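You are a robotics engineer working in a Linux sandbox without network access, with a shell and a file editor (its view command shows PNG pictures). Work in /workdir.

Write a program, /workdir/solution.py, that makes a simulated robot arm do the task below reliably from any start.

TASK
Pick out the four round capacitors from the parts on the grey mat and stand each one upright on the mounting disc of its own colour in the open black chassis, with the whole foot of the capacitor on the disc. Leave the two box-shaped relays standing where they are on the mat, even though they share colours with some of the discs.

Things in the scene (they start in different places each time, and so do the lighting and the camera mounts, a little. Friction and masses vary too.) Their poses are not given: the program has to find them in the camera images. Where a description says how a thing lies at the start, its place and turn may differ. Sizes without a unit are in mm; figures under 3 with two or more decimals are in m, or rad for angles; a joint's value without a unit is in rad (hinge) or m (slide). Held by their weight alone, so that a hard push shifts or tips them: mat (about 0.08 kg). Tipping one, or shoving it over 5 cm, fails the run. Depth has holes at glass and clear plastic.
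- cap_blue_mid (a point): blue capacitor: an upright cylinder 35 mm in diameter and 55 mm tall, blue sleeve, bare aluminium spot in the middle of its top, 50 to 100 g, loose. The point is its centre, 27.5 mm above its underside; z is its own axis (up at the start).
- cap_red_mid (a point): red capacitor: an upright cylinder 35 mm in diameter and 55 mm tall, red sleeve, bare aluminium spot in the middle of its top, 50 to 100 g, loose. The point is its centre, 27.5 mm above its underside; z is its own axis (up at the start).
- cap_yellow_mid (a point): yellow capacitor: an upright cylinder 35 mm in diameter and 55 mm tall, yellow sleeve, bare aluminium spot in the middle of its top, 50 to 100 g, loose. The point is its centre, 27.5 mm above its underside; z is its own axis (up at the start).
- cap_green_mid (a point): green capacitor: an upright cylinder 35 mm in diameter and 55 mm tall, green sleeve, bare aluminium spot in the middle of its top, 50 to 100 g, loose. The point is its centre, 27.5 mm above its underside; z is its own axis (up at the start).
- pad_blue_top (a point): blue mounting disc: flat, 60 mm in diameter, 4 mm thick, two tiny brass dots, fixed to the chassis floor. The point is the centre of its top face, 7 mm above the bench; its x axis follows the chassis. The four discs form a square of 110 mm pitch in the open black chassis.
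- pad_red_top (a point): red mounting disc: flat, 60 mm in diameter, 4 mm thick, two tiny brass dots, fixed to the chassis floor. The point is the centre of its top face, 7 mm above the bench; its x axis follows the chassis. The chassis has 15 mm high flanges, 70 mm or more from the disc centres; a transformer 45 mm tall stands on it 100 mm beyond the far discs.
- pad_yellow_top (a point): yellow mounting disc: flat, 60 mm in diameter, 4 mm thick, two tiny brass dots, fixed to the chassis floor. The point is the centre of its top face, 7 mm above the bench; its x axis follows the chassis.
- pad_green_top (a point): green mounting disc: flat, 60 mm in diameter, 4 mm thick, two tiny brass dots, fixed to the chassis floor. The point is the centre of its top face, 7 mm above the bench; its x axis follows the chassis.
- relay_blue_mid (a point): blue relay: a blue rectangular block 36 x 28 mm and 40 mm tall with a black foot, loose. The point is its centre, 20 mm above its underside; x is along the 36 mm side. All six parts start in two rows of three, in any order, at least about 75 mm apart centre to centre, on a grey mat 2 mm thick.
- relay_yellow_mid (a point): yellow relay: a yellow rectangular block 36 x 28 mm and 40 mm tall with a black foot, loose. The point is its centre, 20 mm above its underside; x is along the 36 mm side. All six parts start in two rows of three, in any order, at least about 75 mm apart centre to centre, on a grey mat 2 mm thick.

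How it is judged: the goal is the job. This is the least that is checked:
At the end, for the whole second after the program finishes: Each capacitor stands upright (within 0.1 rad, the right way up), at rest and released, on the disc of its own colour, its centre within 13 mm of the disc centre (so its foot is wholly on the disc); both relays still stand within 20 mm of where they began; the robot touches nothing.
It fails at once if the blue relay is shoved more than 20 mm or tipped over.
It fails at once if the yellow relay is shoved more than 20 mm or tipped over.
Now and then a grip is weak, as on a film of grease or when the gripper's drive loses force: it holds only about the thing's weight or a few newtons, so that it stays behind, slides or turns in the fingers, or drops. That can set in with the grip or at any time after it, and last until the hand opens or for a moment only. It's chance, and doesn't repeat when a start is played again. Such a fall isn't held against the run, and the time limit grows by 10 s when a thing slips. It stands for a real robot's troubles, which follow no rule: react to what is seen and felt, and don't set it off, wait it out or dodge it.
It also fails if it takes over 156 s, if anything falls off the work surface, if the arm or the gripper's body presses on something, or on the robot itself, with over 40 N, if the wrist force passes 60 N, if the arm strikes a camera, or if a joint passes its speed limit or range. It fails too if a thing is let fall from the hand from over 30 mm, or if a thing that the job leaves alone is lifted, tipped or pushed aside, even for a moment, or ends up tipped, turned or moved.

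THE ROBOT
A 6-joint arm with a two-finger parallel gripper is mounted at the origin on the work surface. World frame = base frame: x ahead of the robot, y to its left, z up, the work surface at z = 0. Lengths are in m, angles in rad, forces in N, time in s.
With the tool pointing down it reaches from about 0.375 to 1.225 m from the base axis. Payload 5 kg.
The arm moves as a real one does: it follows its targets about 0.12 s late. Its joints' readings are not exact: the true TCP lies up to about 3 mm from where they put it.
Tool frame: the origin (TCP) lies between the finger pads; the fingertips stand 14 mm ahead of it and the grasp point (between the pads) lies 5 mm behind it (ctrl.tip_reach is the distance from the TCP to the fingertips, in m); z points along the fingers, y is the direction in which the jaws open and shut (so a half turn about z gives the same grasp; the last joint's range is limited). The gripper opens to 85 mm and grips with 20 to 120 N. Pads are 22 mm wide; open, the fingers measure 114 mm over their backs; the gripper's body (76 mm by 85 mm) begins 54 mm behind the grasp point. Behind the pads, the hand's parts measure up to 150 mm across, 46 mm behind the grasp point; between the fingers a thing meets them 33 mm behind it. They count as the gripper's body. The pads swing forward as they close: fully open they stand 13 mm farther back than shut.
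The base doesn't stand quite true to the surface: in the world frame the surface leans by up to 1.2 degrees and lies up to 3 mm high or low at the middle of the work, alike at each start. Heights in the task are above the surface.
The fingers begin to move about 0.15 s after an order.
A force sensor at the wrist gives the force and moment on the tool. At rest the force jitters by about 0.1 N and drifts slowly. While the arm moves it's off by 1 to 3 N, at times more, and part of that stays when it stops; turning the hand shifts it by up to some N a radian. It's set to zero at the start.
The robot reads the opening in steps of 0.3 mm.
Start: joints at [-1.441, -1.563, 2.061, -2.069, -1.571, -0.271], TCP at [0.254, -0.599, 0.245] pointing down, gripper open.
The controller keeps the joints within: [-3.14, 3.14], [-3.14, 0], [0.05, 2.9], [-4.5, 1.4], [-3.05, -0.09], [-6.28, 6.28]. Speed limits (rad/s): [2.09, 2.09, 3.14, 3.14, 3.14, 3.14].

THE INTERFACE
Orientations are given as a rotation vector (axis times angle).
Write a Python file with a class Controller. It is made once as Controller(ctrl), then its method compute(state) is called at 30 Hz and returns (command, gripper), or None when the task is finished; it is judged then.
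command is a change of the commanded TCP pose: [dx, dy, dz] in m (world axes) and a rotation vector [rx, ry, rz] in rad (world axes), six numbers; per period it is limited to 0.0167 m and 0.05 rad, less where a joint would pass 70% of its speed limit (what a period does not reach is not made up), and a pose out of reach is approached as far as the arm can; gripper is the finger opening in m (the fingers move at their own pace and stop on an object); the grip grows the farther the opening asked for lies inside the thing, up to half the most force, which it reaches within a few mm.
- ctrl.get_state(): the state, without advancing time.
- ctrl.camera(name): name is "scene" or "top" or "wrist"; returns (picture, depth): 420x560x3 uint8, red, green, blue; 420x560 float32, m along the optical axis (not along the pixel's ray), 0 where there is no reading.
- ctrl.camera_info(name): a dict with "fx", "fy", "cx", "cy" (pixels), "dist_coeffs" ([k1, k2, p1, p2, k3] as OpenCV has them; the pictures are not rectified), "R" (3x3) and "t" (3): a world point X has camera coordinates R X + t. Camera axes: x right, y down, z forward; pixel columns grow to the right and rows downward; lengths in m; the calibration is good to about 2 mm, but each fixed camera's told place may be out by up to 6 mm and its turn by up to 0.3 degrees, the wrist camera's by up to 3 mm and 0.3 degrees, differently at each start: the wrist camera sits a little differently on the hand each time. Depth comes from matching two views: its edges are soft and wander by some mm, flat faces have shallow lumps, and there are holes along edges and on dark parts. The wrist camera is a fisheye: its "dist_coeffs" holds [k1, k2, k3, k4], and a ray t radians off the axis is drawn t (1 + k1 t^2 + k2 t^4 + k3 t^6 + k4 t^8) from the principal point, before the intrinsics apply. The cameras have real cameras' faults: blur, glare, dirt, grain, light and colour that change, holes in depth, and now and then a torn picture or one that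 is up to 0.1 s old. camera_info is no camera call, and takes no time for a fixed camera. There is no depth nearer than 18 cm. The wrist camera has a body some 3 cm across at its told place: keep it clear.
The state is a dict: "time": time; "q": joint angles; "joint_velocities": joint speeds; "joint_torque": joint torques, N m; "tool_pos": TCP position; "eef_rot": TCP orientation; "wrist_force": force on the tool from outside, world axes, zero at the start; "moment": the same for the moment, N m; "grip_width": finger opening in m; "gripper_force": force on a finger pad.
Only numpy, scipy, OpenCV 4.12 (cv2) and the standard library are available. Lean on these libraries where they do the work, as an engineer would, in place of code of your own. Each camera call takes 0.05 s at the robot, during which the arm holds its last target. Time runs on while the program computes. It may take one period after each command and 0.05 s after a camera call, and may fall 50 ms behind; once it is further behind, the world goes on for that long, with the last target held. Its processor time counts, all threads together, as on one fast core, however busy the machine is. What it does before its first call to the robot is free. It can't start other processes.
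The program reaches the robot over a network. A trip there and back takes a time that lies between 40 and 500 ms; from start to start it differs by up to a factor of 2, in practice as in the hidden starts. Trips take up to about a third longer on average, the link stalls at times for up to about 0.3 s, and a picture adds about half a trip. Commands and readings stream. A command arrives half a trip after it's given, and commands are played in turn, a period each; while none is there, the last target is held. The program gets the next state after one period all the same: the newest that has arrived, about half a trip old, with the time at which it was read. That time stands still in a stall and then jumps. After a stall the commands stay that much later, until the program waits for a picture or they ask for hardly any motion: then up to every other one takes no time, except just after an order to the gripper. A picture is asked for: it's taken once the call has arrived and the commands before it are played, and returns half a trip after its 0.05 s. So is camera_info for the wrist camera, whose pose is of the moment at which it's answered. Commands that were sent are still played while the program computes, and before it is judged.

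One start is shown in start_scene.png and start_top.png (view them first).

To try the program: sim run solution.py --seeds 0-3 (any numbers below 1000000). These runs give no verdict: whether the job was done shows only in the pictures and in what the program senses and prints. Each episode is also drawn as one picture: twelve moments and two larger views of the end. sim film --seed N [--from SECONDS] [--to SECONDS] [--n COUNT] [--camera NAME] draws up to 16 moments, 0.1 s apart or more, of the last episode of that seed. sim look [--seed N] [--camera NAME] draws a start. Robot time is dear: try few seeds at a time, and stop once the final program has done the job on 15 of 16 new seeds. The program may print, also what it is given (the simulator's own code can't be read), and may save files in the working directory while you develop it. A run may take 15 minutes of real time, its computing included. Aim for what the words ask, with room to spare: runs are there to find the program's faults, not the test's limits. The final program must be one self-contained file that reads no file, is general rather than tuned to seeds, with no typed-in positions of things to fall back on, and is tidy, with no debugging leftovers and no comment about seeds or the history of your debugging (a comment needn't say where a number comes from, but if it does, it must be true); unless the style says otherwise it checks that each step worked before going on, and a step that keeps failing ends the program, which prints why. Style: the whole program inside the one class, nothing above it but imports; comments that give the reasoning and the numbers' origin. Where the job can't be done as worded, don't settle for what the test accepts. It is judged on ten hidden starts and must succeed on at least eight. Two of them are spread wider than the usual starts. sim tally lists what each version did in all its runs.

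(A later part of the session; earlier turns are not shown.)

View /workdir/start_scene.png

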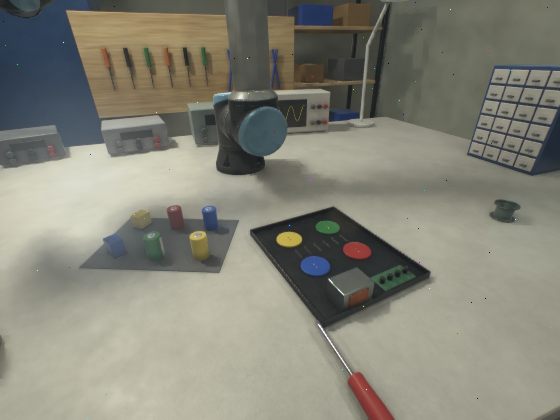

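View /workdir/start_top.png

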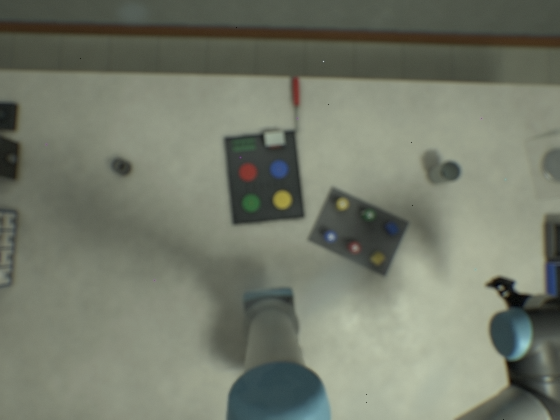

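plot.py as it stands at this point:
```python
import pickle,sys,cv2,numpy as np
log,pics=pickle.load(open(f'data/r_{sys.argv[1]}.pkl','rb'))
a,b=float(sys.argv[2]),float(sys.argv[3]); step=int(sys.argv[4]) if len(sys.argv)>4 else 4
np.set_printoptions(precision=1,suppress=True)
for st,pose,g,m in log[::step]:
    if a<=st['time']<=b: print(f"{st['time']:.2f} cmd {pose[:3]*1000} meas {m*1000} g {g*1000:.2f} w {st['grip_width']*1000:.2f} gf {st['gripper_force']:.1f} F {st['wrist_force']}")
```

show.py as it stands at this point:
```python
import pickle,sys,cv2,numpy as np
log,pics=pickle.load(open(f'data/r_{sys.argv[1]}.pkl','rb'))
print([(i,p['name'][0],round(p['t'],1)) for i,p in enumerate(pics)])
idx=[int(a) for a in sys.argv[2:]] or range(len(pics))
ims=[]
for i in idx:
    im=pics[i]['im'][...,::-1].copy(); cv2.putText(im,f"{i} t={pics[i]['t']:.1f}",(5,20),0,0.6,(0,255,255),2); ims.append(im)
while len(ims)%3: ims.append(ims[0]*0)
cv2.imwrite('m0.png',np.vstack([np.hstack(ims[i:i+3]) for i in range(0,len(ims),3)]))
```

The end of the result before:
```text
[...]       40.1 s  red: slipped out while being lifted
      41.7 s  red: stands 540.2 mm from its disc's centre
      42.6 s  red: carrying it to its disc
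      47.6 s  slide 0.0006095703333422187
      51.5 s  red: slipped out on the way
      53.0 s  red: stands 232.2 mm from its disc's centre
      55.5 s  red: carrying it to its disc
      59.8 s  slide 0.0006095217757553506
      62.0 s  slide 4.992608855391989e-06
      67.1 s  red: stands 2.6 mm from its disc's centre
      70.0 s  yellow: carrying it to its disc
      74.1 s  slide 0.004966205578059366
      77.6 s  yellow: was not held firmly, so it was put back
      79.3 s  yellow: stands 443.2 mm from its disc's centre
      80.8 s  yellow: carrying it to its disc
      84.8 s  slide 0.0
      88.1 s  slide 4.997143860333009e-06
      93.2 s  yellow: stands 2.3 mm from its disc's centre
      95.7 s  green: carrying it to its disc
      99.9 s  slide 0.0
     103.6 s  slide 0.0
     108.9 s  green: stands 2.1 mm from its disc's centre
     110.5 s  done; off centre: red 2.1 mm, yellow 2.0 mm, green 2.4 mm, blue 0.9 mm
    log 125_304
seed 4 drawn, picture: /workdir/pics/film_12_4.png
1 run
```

```bash
cd /workdir; python3 plot.py 212_754 69 73 3; echo; python3 plot.py 212_754 80 93 6; echo; python3 plot.py 125_304 12 18 4; echo;  python3 plot.py 125_304 71.5 77.5 4; python3 show.py 212_754 8 9 10 11 12 13 14 15 16; sim film --seed 8 --from 69 --to 73 --n 12 --camera wrist
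```

View /workdir/m0.png

```text
69.08 cmd [502.1 401.5 123.1] meas [502.1 401.6 159. ] g 85.00 w 85.02 gf 0.0 F [0.9 1.  0.3]
69.17 cmd [502.1 401.5 108.3] meas [502.3 401.6 154.3] g 85.00 w 85.02 gf 0.0 F [1.1 0.2 0.8]
69.24 cmd [502.1 401.5  93.6] meas [502.3 401.7 148.1] g 85.00 w 85.02 gf 0.0 F [0.3 0.8 1.2]
69.35 cmd [502.1 401.5  78.8] meas [502.2 401.6 134.1] g 85.00 w 85.02 gf 0.0 F [0.9 1.3 0.2]
69.47 cmd [502.1 401.5  64. ] meas [502.2 401.6 116. ] g 85.00 w 85.02 gf 0.0 F [0.6 1.8 0.2]
69.58 cmd [502.1 401.5  49.5] meas [502.2 401.6 101.2] g 85.00 w 85.02 gf 0.0 F [-0.1  0.6 -0.2]
69.67 cmd [502.1 401.5  38.1] meas [502.2 401.6  86.5] g 85.00 w 85.02 gf 0.0 F [ 1.3  0.4 -0.9]
69.78 cmd [502.1 401.5  32.8] meas [502.2 401.6  71.7] g 85.00 w 85.02 gf 0.0 F [ 0.3 -0.7 -0.2]
69.87 cmd [502.1 401.5  32. ] meas [502.1 401.6  58.3] g 85.00 w 85.02 gf 0.0 F [ 0.6  1.2 -0.9]
69.96 cmd [502.1 401.5  32. ] meas [502.  401.5  46.1] g 85.00 w 85.02 gf 0.0 F [1.4 1.2 0.1]
70.07 cmd [502.1 401.5  32. ] meas [501.9 401.4  36.5] g 85.00 w 85.02 gf 0.0 F [ 1.2  0.4 -1.7]
70.17 cmd [502.1 401.5  32. ] meas [501.9 401.4  33. ] g 85.00 w 85.02 gf 0.0 F [ 1.5  0.8 -0.4]
70.27 cmd [502.1 401.5  32. ] meas [502.  401.5  32.1] g 48.00 w 85.02 gf 0.0 F [ 0.9  0.8 -0.2]
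70.37 cmd [502.1 401.5  32. ] meas [502.  401.5  32. ] g 48.00 w 85.02 gf 0.0 F [ 0.9  0.7 -0.1]
70.47 cmd [502.1 401.5  32. ] meas [502.  401.5  32. ] g 48.00 w 85.02 gf 0.0 F [ 0.9  0.7 -0.1]
70.55 cmd [502.1 401.5  32. ] meas [502.  401.5  32. ] g 48.00 w 85.02 gf 0.0 F [ 0.9  0.7 -0.3]
70.67 cmd [502.1 401.5  32. ] meas [502.  401.5  32. ] g 48.00 w 70.46 gf 0.0 F [ 0.9  0.8 -0.2]
70.72 cmd [502.1 401.5  32. ] meas [502.1 401.5  32. ] g 48.00 w 62.14 gf 0.0 F [ 0.9  0.7 -0.1]
70.88 cmd [502.1 401.5  32. ] meas [502.5 401.7  32.4] g 48.00 w 53.56 gf 64.4 F [1.1 1.1 6. ]
70.97 cmd [502.1 401.5  32. ] meas [502.4 401.7  32.4] g 48.00 w 53.56 gf 64.4 F [1.5 0.9 5.2]
71.06 cmd [502.1 401.5  32.2] meas [502.3 401.6  32.2] g 48.00 w 54.60 gf 14.4 F [ 1.1  0.4 -0.5]
71.17 cmd [502.1 401.5  34.9] meas [502.1 401.5  32. ] g 48.00 w 54.86 gf 1.7 F [1.2 0.7 0. ]
71.27 cmd [502.1 401.5  42.7] meas [502.1 401.5  32. ] g 48.00 w 54.86 gf 1.6 F [ 1.2  0.7 -0. ]
71.38 cmd [502.1 401.5  54. ] meas [502.  401.5  32.4] g 48.00 w 54.86 gf 1.5 F [ 1.3  0.5 -1.1]
71.47 cmd [502.1 401.5  66. ] meas [501.9 401.4  34.9] g 48.00 w 54.86 gf 1.4 F [ 1.7  0.4 -1.2]
71.56 cmd [502.1 401.5  78. ] meas [501.9 401.4  40.3] g 48.00 w 54.86 gf 1.1 F [ 1.4  0.7 -1.4]
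71.66 cmd [502.1 401.5  90. ] meas [502.  401.5  50.2] g 48.00 w 53.82 gf 0.0 F [ 2.   0.  -0.1]
71.77 cmd [502.1 401.5  90. ] meas [502.1 401.5  62.8] g 85.00 w 48.10 gf 0.0 F [ 1.2 -0.7 -0.6]
71.88 cmd [502.1 401.5  90. ] meas [502.1 401.5  75.7] g 85.00 w 48.10 gf 0.0 F [ 0.7 -0.3 -0.3]
71.97 cmd [502.1 401.5  90. ] meas [502.3 401.7  85.4] g 85.00 w 48.10 gf 0.0 F [0.9 0.6 2.4]
72.07 cmd [502.1 401.5  90. ] meas [502.3 401.7  89.2] g 85.00 w 51.48 gf 0.0 F [0.8 0.9 0.5]
72.16 cmd [502.1 401.5  90. ] meas [502.1 401.6  89.9] g 85.00 w 64.74 gf 0.0 F [1.1 1.  0.2]
72.27 cmd [502.1 401.5  90. ] meas [502.1 401.6  90. ] g 85.00 w 79.56 gf 0.0 F [ 1.   1.2 -0.4]
72.37 cmd [502.1 401.5  91.3] meas [502.  401.6  90. ] g 85.00 w 85.02 gf 0.0 F [ 0.9  0.9 -0. ]
72.47 cmd [502.1 401.5  99.5] meas [502.1 401.5  90. ] g 85.00 w 85.02 gf 0.0 F [ 1.   0.9 -0.2]
72.58 cmd [502.1 401.5 117.6] meas [502.  401.5  90.1] g 85.00 w 85.02 gf 0.0 F [ 0.9  1.1 -0.4]
72.67 cmd [502.1 401.5 139.3] meas [501.9 401.5  91.6] g 85.00 w 85.02 gf 0.0 F [ 0.9  1.1 -1.4]
72.76 cmd [502.1 401.5 154.4] meas [502.  401.5  96.7] g 85.00 w 85.02 gf 0.0 F [ 1.5  1.5 -1.2]
72.88 cmd [502.1 401.5 159.6] meas [501.8 401.4 110.6] g 85.00 w 85.02 gf 0.0 F [ 0.4  0.9 -1.7]
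72.97 cmd [502.1 401.5 160. ] meas [502.1 401.5 130. ] g 85.00 w 85.02 gf 0.0 F [ 0.7  0.5 -0.6]

80.00 cmd [501.8 402.7 150.8] meas [501.8 402.7 160. ] g 85.00 w 85.02 gf 0.0 F [ 0.8  0.4 -0.2]
80.20 cmd [501.8 402.7 123.1] meas [501.8 402.8 158.5] g 85.00 w 85.02 gf 0.0 F [0.3 0.4 0.8]
80.40 cmd [501.8 402.7  93.6] meas [502.  402.8 142.2] g 85.00 w 85.02 gf 0.0 F [1.5 0.3 0.4]
80.56 cmd [501.8 402.7  64.1] meas [501.9 402.8 121.9] g 85.00 w 85.02 gf 0.0 F [ 2.7  0.6 -0.3]
80.78 cmd [501.8 402.7  38.2] meas [501.9 402.8  89. ] g 85.00 w 85.02 gf 0.0 F [0.9 1.3 0.2]
80.98 cmd [501.8 402.7  32.1] meas [501.9 402.8  59.6] g 85.00 w 85.02 gf 0.0 F [ 2.3 -0.4 -0.7]
81.20 cmd [501.8 402.7  32.1] meas [501.6 402.6  36.1] g 85.00 w 85.02 gf 0.0 F [ 0.4  0.8 -1.2]
81.37 cmd [501.8 402.7  32.1] meas [501.7 402.7  32.4] g 85.00 w 85.02 gf 0.0 F [ 1.3  0.5 -0.2]
81.58 cmd [501.8 402.7  32.1] meas [501.8 402.7  32.1] g 48.00 w 85.02 gf 0.0 F [ 1.1  0.8 -0.2]
81.78 cmd [501.8 402.7  32.1] meas [501.7 402.7  32.1] g 48.00 w 83.72 gf 0.0 F [ 1.1  0.8 -0.4]
82.00 cmd [501.8 402.7  32.1] meas [501.9 402.7  32.3] g 48.00 w 53.56 gf 63.2 F [ 2.8 -0.   8.9]
82.20 cmd [501.8 402.7  32.2] meas [502.1 402.9  32.5] g 48.00 w 53.56 gf 64.1 F [0.4 1.3 6. ]
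82.40 cmd [501.8 402.7  39.6] meas [502.1 402.9  32.5] g 48.00 w 53.56 gf 64.1 F [0.4 1.2 5.9]
82.59 cmd [501.8 402.7  62.1] meas [501.7 402.7  33.2] g 48.00 w 53.56 gf 63.5 F [ 0.6  0.3 -1.5]
82.79 cmd [501.8 402.7  86.1] meas [501.6 402.6  44.3] g 48.00 w 53.56 gf 63.5 F [ 0.8 -0.8 -0.9]
82.99 cmd [501.8 402.7 109.4] meas [501.7 402.7  66.7] g 48.00 w 53.56 gf 63.5 F [ 0.9 -0.9 -0.2]
83.17 cmd [501.8 402.7 119.8] meas [501.8 402.7  87.7] g 48.00 w 53.56 gf 63.5 F [ 0.9  1.7 -1.1]
83.39 cmd [501.8 402.7 120. ] meas [501.9 402.8 112.1] g 48.00 w 53.56 gf 63.5 F [1.2 0.5 0.6]
83.59 cmd [501.8 402.7 120. ] meas [501.8 402.7 119.5] g 48.00 w 53.56 gf 63.5 F [ 0.9  0.8 -0.8]
83.80 cmd [499.2 406.7 120. ] meas [501.7 402.7 119.9] g 48.00 w 53.56 gf 63.5 F [ 0.9  0.6 -1. ]
83.97 cmd [482.1 432.8 120. ] meas [501.5 403.  119.9] g 48.00 w 53.56 gf 63.5 F [ 0.9  0.6 -0.6]
84.13 cmd [460.7 465.7 120. ] meas [497.8 408.7 119.9] g 48.00 w 53.56 gf 63.5 F [ 0.9 -0.2 -1.2]
84.40 cmd [439.2 498.6 120. ] meas [477.8 439.5 119.9] g 48.00 w 53.56 gf 63.4 F [ 1.5 -0.5 -0.9]
84.55 cmd [422.2 524.8 120. ] meas [463.5 461.5 119.9] g 48.00 w 53.56 gf 63.4 F [ 2.1  1.4 -0. ]
84.80 cmd [419.6 528.7 120. ] meas [437.1 502.1 119.9] g 48.00 w 53.56 gf 63.4 F [-1.2  2.7 -1. ]
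84.99 cmd [419.6 528.7 120. ] meas [422.6 524.1 120. ] g 48.00 w 53.56 gf 63.4 F [ 0.7  0.2 -1.9]
85.18 cmd [419.6 528.7 120. ] meas [419.7 528.5 119.9] g 48.00 w 53.56 gf 63.4 F [ 0.4  1.  -1.1]
85.40 cmd [419.6 528.7 118.8] meas [419.5 528.7 119.9] g 48.00 w 53.56 gf 63.4 F [ 0.9  0.7 -0.9]
85.59 cmd [419.6 528.7 105.2] meas [419.5 528.7 119.9] g 48.00 w 53.56 gf 63.4 F [ 0.8  0.6 -0.7]
85.80 cmd [419.6 528.7  85.6] meas [419.7 528.8 115.3] g 48.00 w 53.56 gf 63.4 F [-0.   2.  -0.3]
85.97 cmd [419.6 528.7  66.1] meas [419.6 528.8 101.1] g 48.00 w 53.56 gf 63.4 F [ 0.1  2.1 -0.4]
86.20 cmd [419.6 528.7  55. ] meas [419.6 528.8  79.2] g 48.00 w 53.56 gf 63.4 F [-0.3  0.7 -1.1]
86.39 cmd [419.6 528.7  54.5] meas [419.5 528.7  61.9] g 48.00 w 53.56 gf 63.4 F [ 0.8  0.5 -2.2]
86.60 cmd [419.6 528.7  54.5] meas [419.4 528.6  54.8] g 48.00 w 53.56 gf 63.4 F [ 0.4  0.7 -1. ]
86.80 cmd [419.6 528.7  54.5] meas [419.5 528.7  54.4] g 54.15 w 53.56 gf 63.4 F [ 0.7  0.7 -1. ]
87.00 cmd [419.6 528.7  54.5] meas [419.5 528.7  54.4] g 54.15 w 54.34 gf 34.2 F [ 0.7  0.7 -1. ]
87.20 cmd [419.6 528.7  54.5] meas [419.5 528.7  54.4] g 54.74 w 54.34 gf 33.4 F [ 0.7  0.8 -1. ]
87.40 cmd [419.6 528.7  54.5] meas [419.5 528.7  54.4] g 54.74 w 54.34 gf 33.4 F [ 0.7  0.9 -0.8]
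87.58 cmd [419.6 528.7  54.5] meas [419.5 528.7  54.4] g 54.74 w 54.86 gf 10.9 F [ 0.6  0.8 -0.9]
87.78 cmd [419.6 528.7  53.2] meas [419.5 528.7  54.4] g 54.74 w 54.86 gf 10.3 F [ 0.7  0.9 -1. ]
87.99 cmd [419.6 528.7  49.4] meas [419.5 528.7  54.4] g 54.74 w 54.86 gf 10.3 F [ 0.6  0.8 -0.7]
88.20 cmd [419.6 528.7  46.6] meas [419.6 528.7  51.6] g 54.74 w 54.86 gf 10.3 F [ 0.8  0.4 -1. ]
88.39 cmd [419.6 528.7  43.8] meas [419.5 528.7  48.8] g 54.74 w 54.86 gf 10.3 F [ 0.8  0.5 -1. ]
88.60 cmd [419.6 528.7  40.5] meas [419.5 528.7  45.4] g 54.74 w 54.86 gf 10.3 F [ 1.2  0.9 -1.1]
88.79 cmd [419.6 528.7  37.8] meas [419.6 528.7  42.8] g 54.74 w 54.86 gf 10.3 F [ 0.8  0.7 -0.9]
89.00 cmd [419.6 528.7  34.6] meas [419.5 528.7  39.6] g 54.74 w 54.86 gf 10.3 F [ 1.   0.8 -1. ]
89.20 cmd [419.6 528.7  31.5] meas [419.5 528.7  36.5] g 54.74 w 54.86 gf 10.3 F [ 0.5  1.1 -1. ]
89.31 cmd [419.6 528.7  29.8] meas [419.5 528.7  34.8] g 54.74 w 54.86 gf 10.3 F [ 0.4  0.7 -0.4]
89.58 cmd [419.6 528.7  26.5] meas [419.5 528.7  31.2] g 54.74 w 54.86 gf 10.3 F [ 0.6  0.7 -0.8]
89.74 cmd [419.6 528.7  24.8] meas [419.5 528.7  29.8] g 54.74 w 54.86 gf 10.3 F [ 0.5  0.3 -0.4]
90.00 cmd [419.6 528.7  28.3] meas [420.5 529.4  27.6] g 85.00 w 54.86 gf 13.5 F [-4.6 -6.4 30.1]
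90.17 cmd [419.6 528.7  28.3] meas [420.7 529.5  26.9] g 85.00 w 54.86 gf 13.9 F [-4.4 -6.1 32.1]
90.40 cmd [419.6 528.7  28.3] meas [419.6 528.8  27.9] g 85.00 w 60.58 gf 0.0 F [0.8 0.7 0.2]
90.60 cmd [419.6 528.7  28.4] meas [419.6 528.8  28.3] g 85.00 w 84.76 gf 0.0 F [ 0.5  0.8 -0.1]
90.80 cmd [419.6 528.7  43.7] meas [419.6 528.7  28.3] g 85.00 w 85.02 gf 0.0 F [ 0.6  0.8 -0.2]
90.98 cmd [419.6 528.7  90. ] meas [419.5 528.6  29.7] g 85.00 w 85.02 gf 0.0 F [ 0.4  0.6 -1.6]
91.19 cmd [419.6 528.7 138.1] meas [419.4 528.6  54.7] g 85.00 w 85.02 gf 0.0 F [ 0.   0.6 -1.8]
91.37 cmd [419.6 528.7 159.6] meas [419.8 528.9  95.6] g 85.00 w 85.02 gf 0.0 F [ 2.1 -0.1  0.1]
91.60 cmd [419.6 528.7 160. ] meas [420.  529.1 146.4] g 85.00 w 85.02 gf 0.0 F [2.5 2.  2.2]
91.78 cmd [419.6 528.7 160. ] meas [419.8 528.9 159.2] g 85.00 w 85.02 gf 0.0 F [ 0.6  0.6 -0. ]

12.06 cmd [ 528.3 -138.7   68.1] meas [ 528.2 -138.5  114.3] g 62.00 w 61.88 gf 0.0 F [-0.7 -0.2  0.2]
12.20 cmd [ 528.4 -138.8   49. ] meas [ 528.3 -138.6   93.2] g 62.00 w 61.88 gf 0.0 F [ 0.4  0.5 -0.1]
12.30 cmd [ 528.5 -138.9   37.6] meas [ 528.4 -138.7   78.3] g 62.00 w 61.88 gf 0.0 F [-1.3 -0.3 -1.2]
12.48 cmd [ 528.5 -138.9   35.8] meas [ 528.2 -138.7   53.7] g 62.00 w 61.88 gf 0.0 F [-0.4 -0.1 -1.9]
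12.60 cmd [ 528.5 -138.9   35.8] meas [ 528.4 -138.9   45.5] g 62.00 w 61.88 gf 0.0 F [ 0.   0.8 -0.2]
12.74 cmd [ 528.5 -138.9   35.8] meas [ 528.3 -138.8   37.6] g 62.00 w 61.88 gf 0.0 F [-0.5  0.3 -0.5]
12.88 cmd [ 528.5 -138.9   35.8] meas [ 528.4 -138.9   35.9] g 28.00 w 61.88 gf 0.0 F [ 0.3 -0.  -0. ]
13.02 cmd [ 528.5 -138.9   35.8] meas [ 528.5 -138.9   35.8] g 28.00 w 61.88 gf 0.0 F [0.1 0.  0.2]
13.15 cmd [ 528.5 -138.9   35.8] meas [ 528.4 -138.9   35.8] g 28.00 w 61.88 gf 0.0 F [ 0.2 -0.1  0.1]
13.28 cmd [ 528.5 -138.9   35.8] meas [ 528.5 -138.9   35.8] g 28.00 w 50.18 gf 0.0 F [ 0.2 -0.1  0. ]
13.42 cmd [ 528.5 -138.9   35.8] meas [ 528.7 -139.    36. ] g 28.00 w 33.80 gf 58.8 F [-1.9  1.6  6.9]
13.55 cmd [ 528.5 -138.9   35.8] meas [ 528.6 -139.    36. ] g 28.00 w 33.80 gf 58.9 F [-1.3  0.9  6.1]
13.97 cmd [ 528.5 -138.9   35.8] meas [ 528.6 -139.    36. ] g 36.00 w 33.80 gf 58.9 F [-1.3  0.9  6.2]
14.05 cmd [ 528.5 -138.9   35.8] meas [ 528.6 -139.    36. ] g 36.00 w 33.80 gf 58.9 F [-1.3  0.8  6.1]
14.22 cmd [ 528.5 -138.9   35.8] meas [ 528.5 -139.    35.9] g 36.00 w 35.88 gf 0.0 F [ 0.2 -0.  -0. ]
14.35 cmd [ 528.5 -138.9   37.9] meas [ 528.5 -138.9   35.8] g 36.00 w 35.88 gf 0.0 F [0.2 0.  0. ]
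14.50 cmd [ 528.5 -138.9   45.3] meas [ 528.5 -138.9   35.8] g 36.00 w 35.88 gf 0.0 F [ 0.1 -0.1  0.2]
14.62 cmd [ 528.5 -138.9   50.3] meas [ 528.4 -138.8   37.2] g 36.00 w 35.88 gf 0.0 F [0.2 0.3 0.1]
14.75 cmd [ 528.5 -138.9   50.8] meas [ 528.4 -138.9   42.5] g 36.00 w 35.88 gf 0.0 F [ 0.4 -0.3 -0.4]
14.89 cmd [ 528.5 -138.9   50.8] meas [ 528.5 -138.9   48.7] g 36.00 w 35.88 gf 0.0 F [ 0.6  0.1 -0.7]
15.03 cmd [ 528.5 -138.9   50.8] meas [ 528.5 -138.9   50.6] g 28.00 w 35.88 gf 0.0 F [ 0.3 -0.2 -0. ]
15.16 cmd [ 528.5 -138.9   50.8] meas [ 528.5 -138.9   50.8] g 28.00 w 35.88 gf 0.0 F [ 0.3 -0.4 -0.3]
15.26 cmd [ 528.5 -138.9   50.8] meas [ 528.5 -138.9   50.8] g 28.00 w 35.88 gf 0.0 F [ 0.4 -0.4 -0.1]
15.43 cmd [ 528.5 -138.9   50.8] meas [ 528.7 -139.    51. ] g 28.00 w 33.28 gf 58.9 F [-1.5  1.1  7.4]
15.55 cmd [ 528.5 -138.9   50.8] meas [ 528.7 -139.    51. ] g 28.00 w 33.28 gf 59.5 F [ 0.7 -0.1  2.1]
15.67 cmd [ 528.5 -138.9   50.8] meas [ 528.5 -138.9   50.8] g 28.00 w 34.58 gf 9.0 F [ 0.3 -0.3 -0.5]
15.82 cmd [ 528.5 -138.9   53.5] meas [ 528.4 -138.9   50.8] g 28.00 w 34.58 gf 7.4 F [ 0.  -0.1  0.3]
15.97 cmd [ 528.5 -138.9   63.6] meas [ 528.4 -138.8   50.9] g 28.00 w 34.58 gf 7.4 F [ 0.1 -0.1 -1. ]
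16.10 cmd [ 528.5 -138.9   72.1] meas [ 528.3 -138.8   53.8] g 28.00 w 34.58 gf 6.6 F [-0.  -0.3 -1.1]
16.23 cmd [ 528.5 -138.9   73.5] meas [ 528.4 -138.9   58.2] g 28.00 w 34.58 gf 5.6 F [-0.3  0.3 -1.5]
16.36 cmd [ 528.5 -138.9   73.5] meas [ 528.4 -138.9   66.6] g 28.00 w 34.32 gf 7.3 F [-0.   0.2 -0.9]
16.48 cmd [ 528.5 -138.9   73.5] meas [ 528.5 -138.9   72. ] g 28.00 w 34.06 gf 7.4 F [-0.3  0.1  0.4]
16.89 cmd [ 528.5 -138.9   73.5] meas [ 528.4 -138.9   73.5] g 33.33 w 33.54 gf 7.4 F [ 0.4  0.  -0.7]
17.07 cmd [ 528.5 -138.9   73.5] meas [ 528.4 -138.9   73.4] g 33.33 w 33.54 gf 7.4 F [ 0.3  0.1 -0.6]
17.18 cmd [ 528.5 -138.9   73.5] meas [ 528.4 -138.9   73.4] g 33.33 w 33.54 gf 7.4 F [ 0.3  0.2 -0.7]
17.33 cmd [ 528.5 -138.9   73.5] meas [ 528.4 -138.9   73.5] g 33.33 w 33.28 gf 7.9 F [ 0.3  0.3 -0.9]
17.48 cmd [ 528.5 -138.9   72.1] meas [ 528.4 -138.9   73.4] g 33.33 w 33.28 gf 8.0 F [ 0.3  0.2 -0.8]
17.60 cmd [ 528.5 -138.9   69.5] meas [ 528.4 -138.9   73.5] g 33.33 w 33.28 gf 8.0 F [ 0.4  0.1 -0.8]
17.74 cmd [ 528.5 -138.9   73.6] meas [ 528.7 -139.1   72.9] g 62.00 w 33.28 gf 9.9 F [-1.2  1.  12.6]
17.86 cmd [ 528.5 -138.9   73.6] meas [ 529.5 -139.6   71.8] g 62.00 w 33.28 gf 13.9 F [-4.8  1.6 30.4]

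71.58 cmd [ 610.  -264.    36.4] meas [ 610.1 -263.9   76.9] g 62.00 w 61.88 gf 0.0 F [1.7 0.2 0.9]
71.72 cmd [ 610.  -264.    35.6] meas [ 610.1 -264.    57.4] g 62.00 w 61.88 gf 0.0 F [1.4 0.7 0.2]
71.84 cmd [ 610.  -264.    35.6] meas [ 609.9 -263.9   43.2] g 62.00 w 61.88 gf 0.0 F [ 0.   0.3 -0.8]
71.97 cmd [ 610.  -264.    35.6] meas [ 609.8 -263.9   36.9] g 62.00 w 61.88 gf 0.0 F [0.2 0.  0.3]
72.12 cmd [ 610.  -264.    35.6] meas [ 610.  -264.    35.7] g 28.00 w 61.88 gf 0.0 F [ 0.2 -0.1  0.3]
72.22 cmd [ 610.  -264.    35.6] meas [ 610.  -264.    35.6] g 28.00 w 61.88 gf 0.0 F [0.2 0.  0.1]
72.37 cmd [ 610.  -264.    35.6] meas [ 610.  -264.    35.6] g 28.00 w 61.88 gf 0.0 F [0.3 0.  0.3]
72.50 cmd [ 610.  -264.    35.6] meas [ 610.  -264.    35.6] g 28.00 w 44.98 gf 0.0 F [ 0.4 -0.1  0.1]
72.62 cmd [ 610.  -264.    35.6] meas [ 610.2 -264.1   35.8] g 28.00 w 33.80 gf 59.2 F [-0.3  0.9  3.9]
72.77 cmd [ 610.  -264.    35.6] meas [ 610.2 -264.1   35.9] g 28.00 w 33.80 gf 59.2 F [-0.1  0.5  4.1]
73.19 cmd [ 610. -264.   37.] meas [ 610.2 -264.1   35.9] g 28.00 w 33.80 gf 59.2 F [-0.2  0.6  4.2]
73.32 cmd [ 610.  -264.    45.7] meas [ 610.2 -264.1   35.9] g 28.00 w 33.80 gf 59.1 F [0.5 0.4 2.5]
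73.46 cmd [ 610. -264.   60.] meas [ 609.9 -263.9   37.2] g 28.00 w 34.84 gf 6.4 F [-0.  -0.4 -1.3]
73.58 cmd [ 610.  -264.    70.7] meas [ 609.8 -263.8   43.4] g 28.00 w 33.80 gf 59.6 F [ 0.5  0.4 -0.9]
73.72 cmd [ 610.  -264.    73.4] meas [ 610.  -263.9   57. ] g 28.00 w 33.80 gf 59.6 F [ 0.4  0.5 -1.4]
73.84 cmd [ 610.  -264.    73.5] meas [ 610.1 -264.1   67.4] g 28.00 w 33.80 gf 59.6 F [ 0.2  0.6 -0.1]
73.97 cmd [ 610.  -264.    73.5] meas [ 610.1 -264.1   72.4] g 28.00 w 33.80 gf 59.6 F [-0.3 -0.2 -0.2]
74.37 cmd [ 610.  -264.    73.5] meas [ 610.  -264.    73.4] g 28.00 w 33.80 gf 59.6 F [ 0.3  0.1 -0.9]
74.51 cmd [ 610.  -264.    71.3] meas [ 610.  -264.    73.4] g 28.00 w 33.80 gf 59.6 F [ 0.2  0.  -0.8]
74.66 cmd [ 610. -264.   63.] meas [ 610.  -263.9   73.3] g 28.00 w 33.80 gf 59.6 F [ 0.2  0.  -0.7]
74.79 cmd [ 610.  -264.    54.8] meas [ 610.1 -264.1   70.7] g 28.00 w 33.80 gf 59.6 F [-0.1 -0.4  0.4]
74.80 cmd [ 610.  -264.    52.6] meas [ 610.1 -264.1   70.3] g 28.00 w 33.80 gf 59.6 F [-0.2 -0.1  0.4]
75.01 cmd [ 610.  -264.    52.6] meas [ 609.9 -263.9   59.6] g 28.00 w 33.80 gf 59.6 F [-0.5  0.5 -1.6]
75.17 cmd [ 610.  -264.    52.6] meas [ 610.  -264.    57.9] g 28.00 w 33.80 gf 59.6 F [ 0.1 -0.6  0.1]
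75.33 cmd [ 610.  -264.    52.6] meas [ 610.  -263.9   53.8] g 28.00 w 33.80 gf 59.6 F [ 0.4 -0.1 -1.7]
75.45 cmd [ 610.  -264.    52.6] meas [ 610.  -263.9   52.7] g 34.34 w 33.80 gf 59.6 F [ 0.3 -0.1 -0.9]
75.58 cmd [ 610.  -264.    52.6] meas [ 610.  -264.    52.6] g 34.34 w 33.80 gf 59.6 F [ 0.5 -0.1 -0.6]
75.72 cmd [ 610.  -264.    52.6] meas [ 610.  -264.    52.5] g 34.34 w 34.06 gf 41.4 F [ 0.3 -0.2 -0.5]
75.85 cmd [ 610.  -264.    52.6] meas [ 610.  -264.    52.6] g 34.34 w 34.32 gf 21.9 F [ 0.4 -0.  -0.5]
75.97 cmd [ 610.  -264.    52.6] meas [ 610.  -264.    52.6] g 34.67 w 34.32 gf 21.9 F [ 0.3 -0.  -0.6]
76.11 cmd [ 610.  -264.    52.6] meas [ 610.  -263.9   52.6] g 34.67 w 34.32 gf 21.9 F [ 0.5 -0.  -0.5]
76.25 cmd [ 610.  -264.    52.6] meas [ 610.  -264.    52.6] g 34.67 w 34.32 gf 21.9 F [ 0.3 -0.2 -0.7]
76.38 cmd [ 610.  -264.    52.6] meas [ 610.  -264.    52.5] g 34.67 w 34.58 gf 9.7 F [ 0.5 -0.1 -0.6]
76.52 cmd [ 610.  -264.    52.6] meas [ 610.  -264.    52.6] g 34.67 w 34.58 gf 9.5 F [ 0.4 -0.2 -0.6]
76.65 cmd [ 610.  -264.    49.9] meas [ 610.  -264.    52.6] g 34.67 w 34.58 gf 9.5 F [ 0.5 -0.1 -0.4]
76.74 cmd [ 610.  -264.    47.6] meas [ 610.  -264.    52.6] g 34.67 w 34.58 gf 9.5 F [ 0.4 -0.1 -0.7]
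76.90 cmd [ 610.  -264.    46.4] meas [ 610.  -264.    51.4] g 34.67 w 34.58 gf 9.5 F [ 0.5 -0.2 -0.3]
77.03 cmd [ 610.  -264.    44.1] meas [ 610.  -264.    49.1] g 34.67 w 34.58 gf 9.5 F [ 0.2  0.4 -1.2]
77.18 cmd [ 610.  -264.    41.8] meas [ 610.  -264.    46.8] g 34.67 w 34.58 gf 9.5 F [-0.1  0.1 -0.9]
77.32 cmd [ 610.  -264.    39.6] meas [ 610.  -264.    44.6] g 34.67 w 34.58 gf 9.5 F [ 0.2 -0.2 -0.8]
77.46 cmd [ 610.  -264.    37.3] meas [ 610.  -263.9   42.3] g 34.67 w 34.58 gf 9.5 F [-0.  -0.5 -0.3]
[(0, 't', 0.0), (1, 'w', 3.9), (2, 'w', 6.8), (3, 'w', 9.7), (4, 'w', 11.7), (5, 'w', 24.8), (6, 'w', 27.7), (7, 'w', 40.8), (8, 'w', 60.9), (9, 'w', 61.5), (10, 'w', 64.5), (11, 'w', 66.8), (12, 'w', 73.3), (13, 'w', 74.0), (14, 'w', 75.8), (15, 'w', 78.0), (16, 'w', 91.9), (17, 'w', 92.5), (18, 'w', 94.3), (19, 'w', 96.5), (20, 'w', 113.9), (21, 'w', 117.2), (22, 'w', 133.0), (23, 'w', 134.7)]
picture: /workdir/pics/part_1_8.png
```

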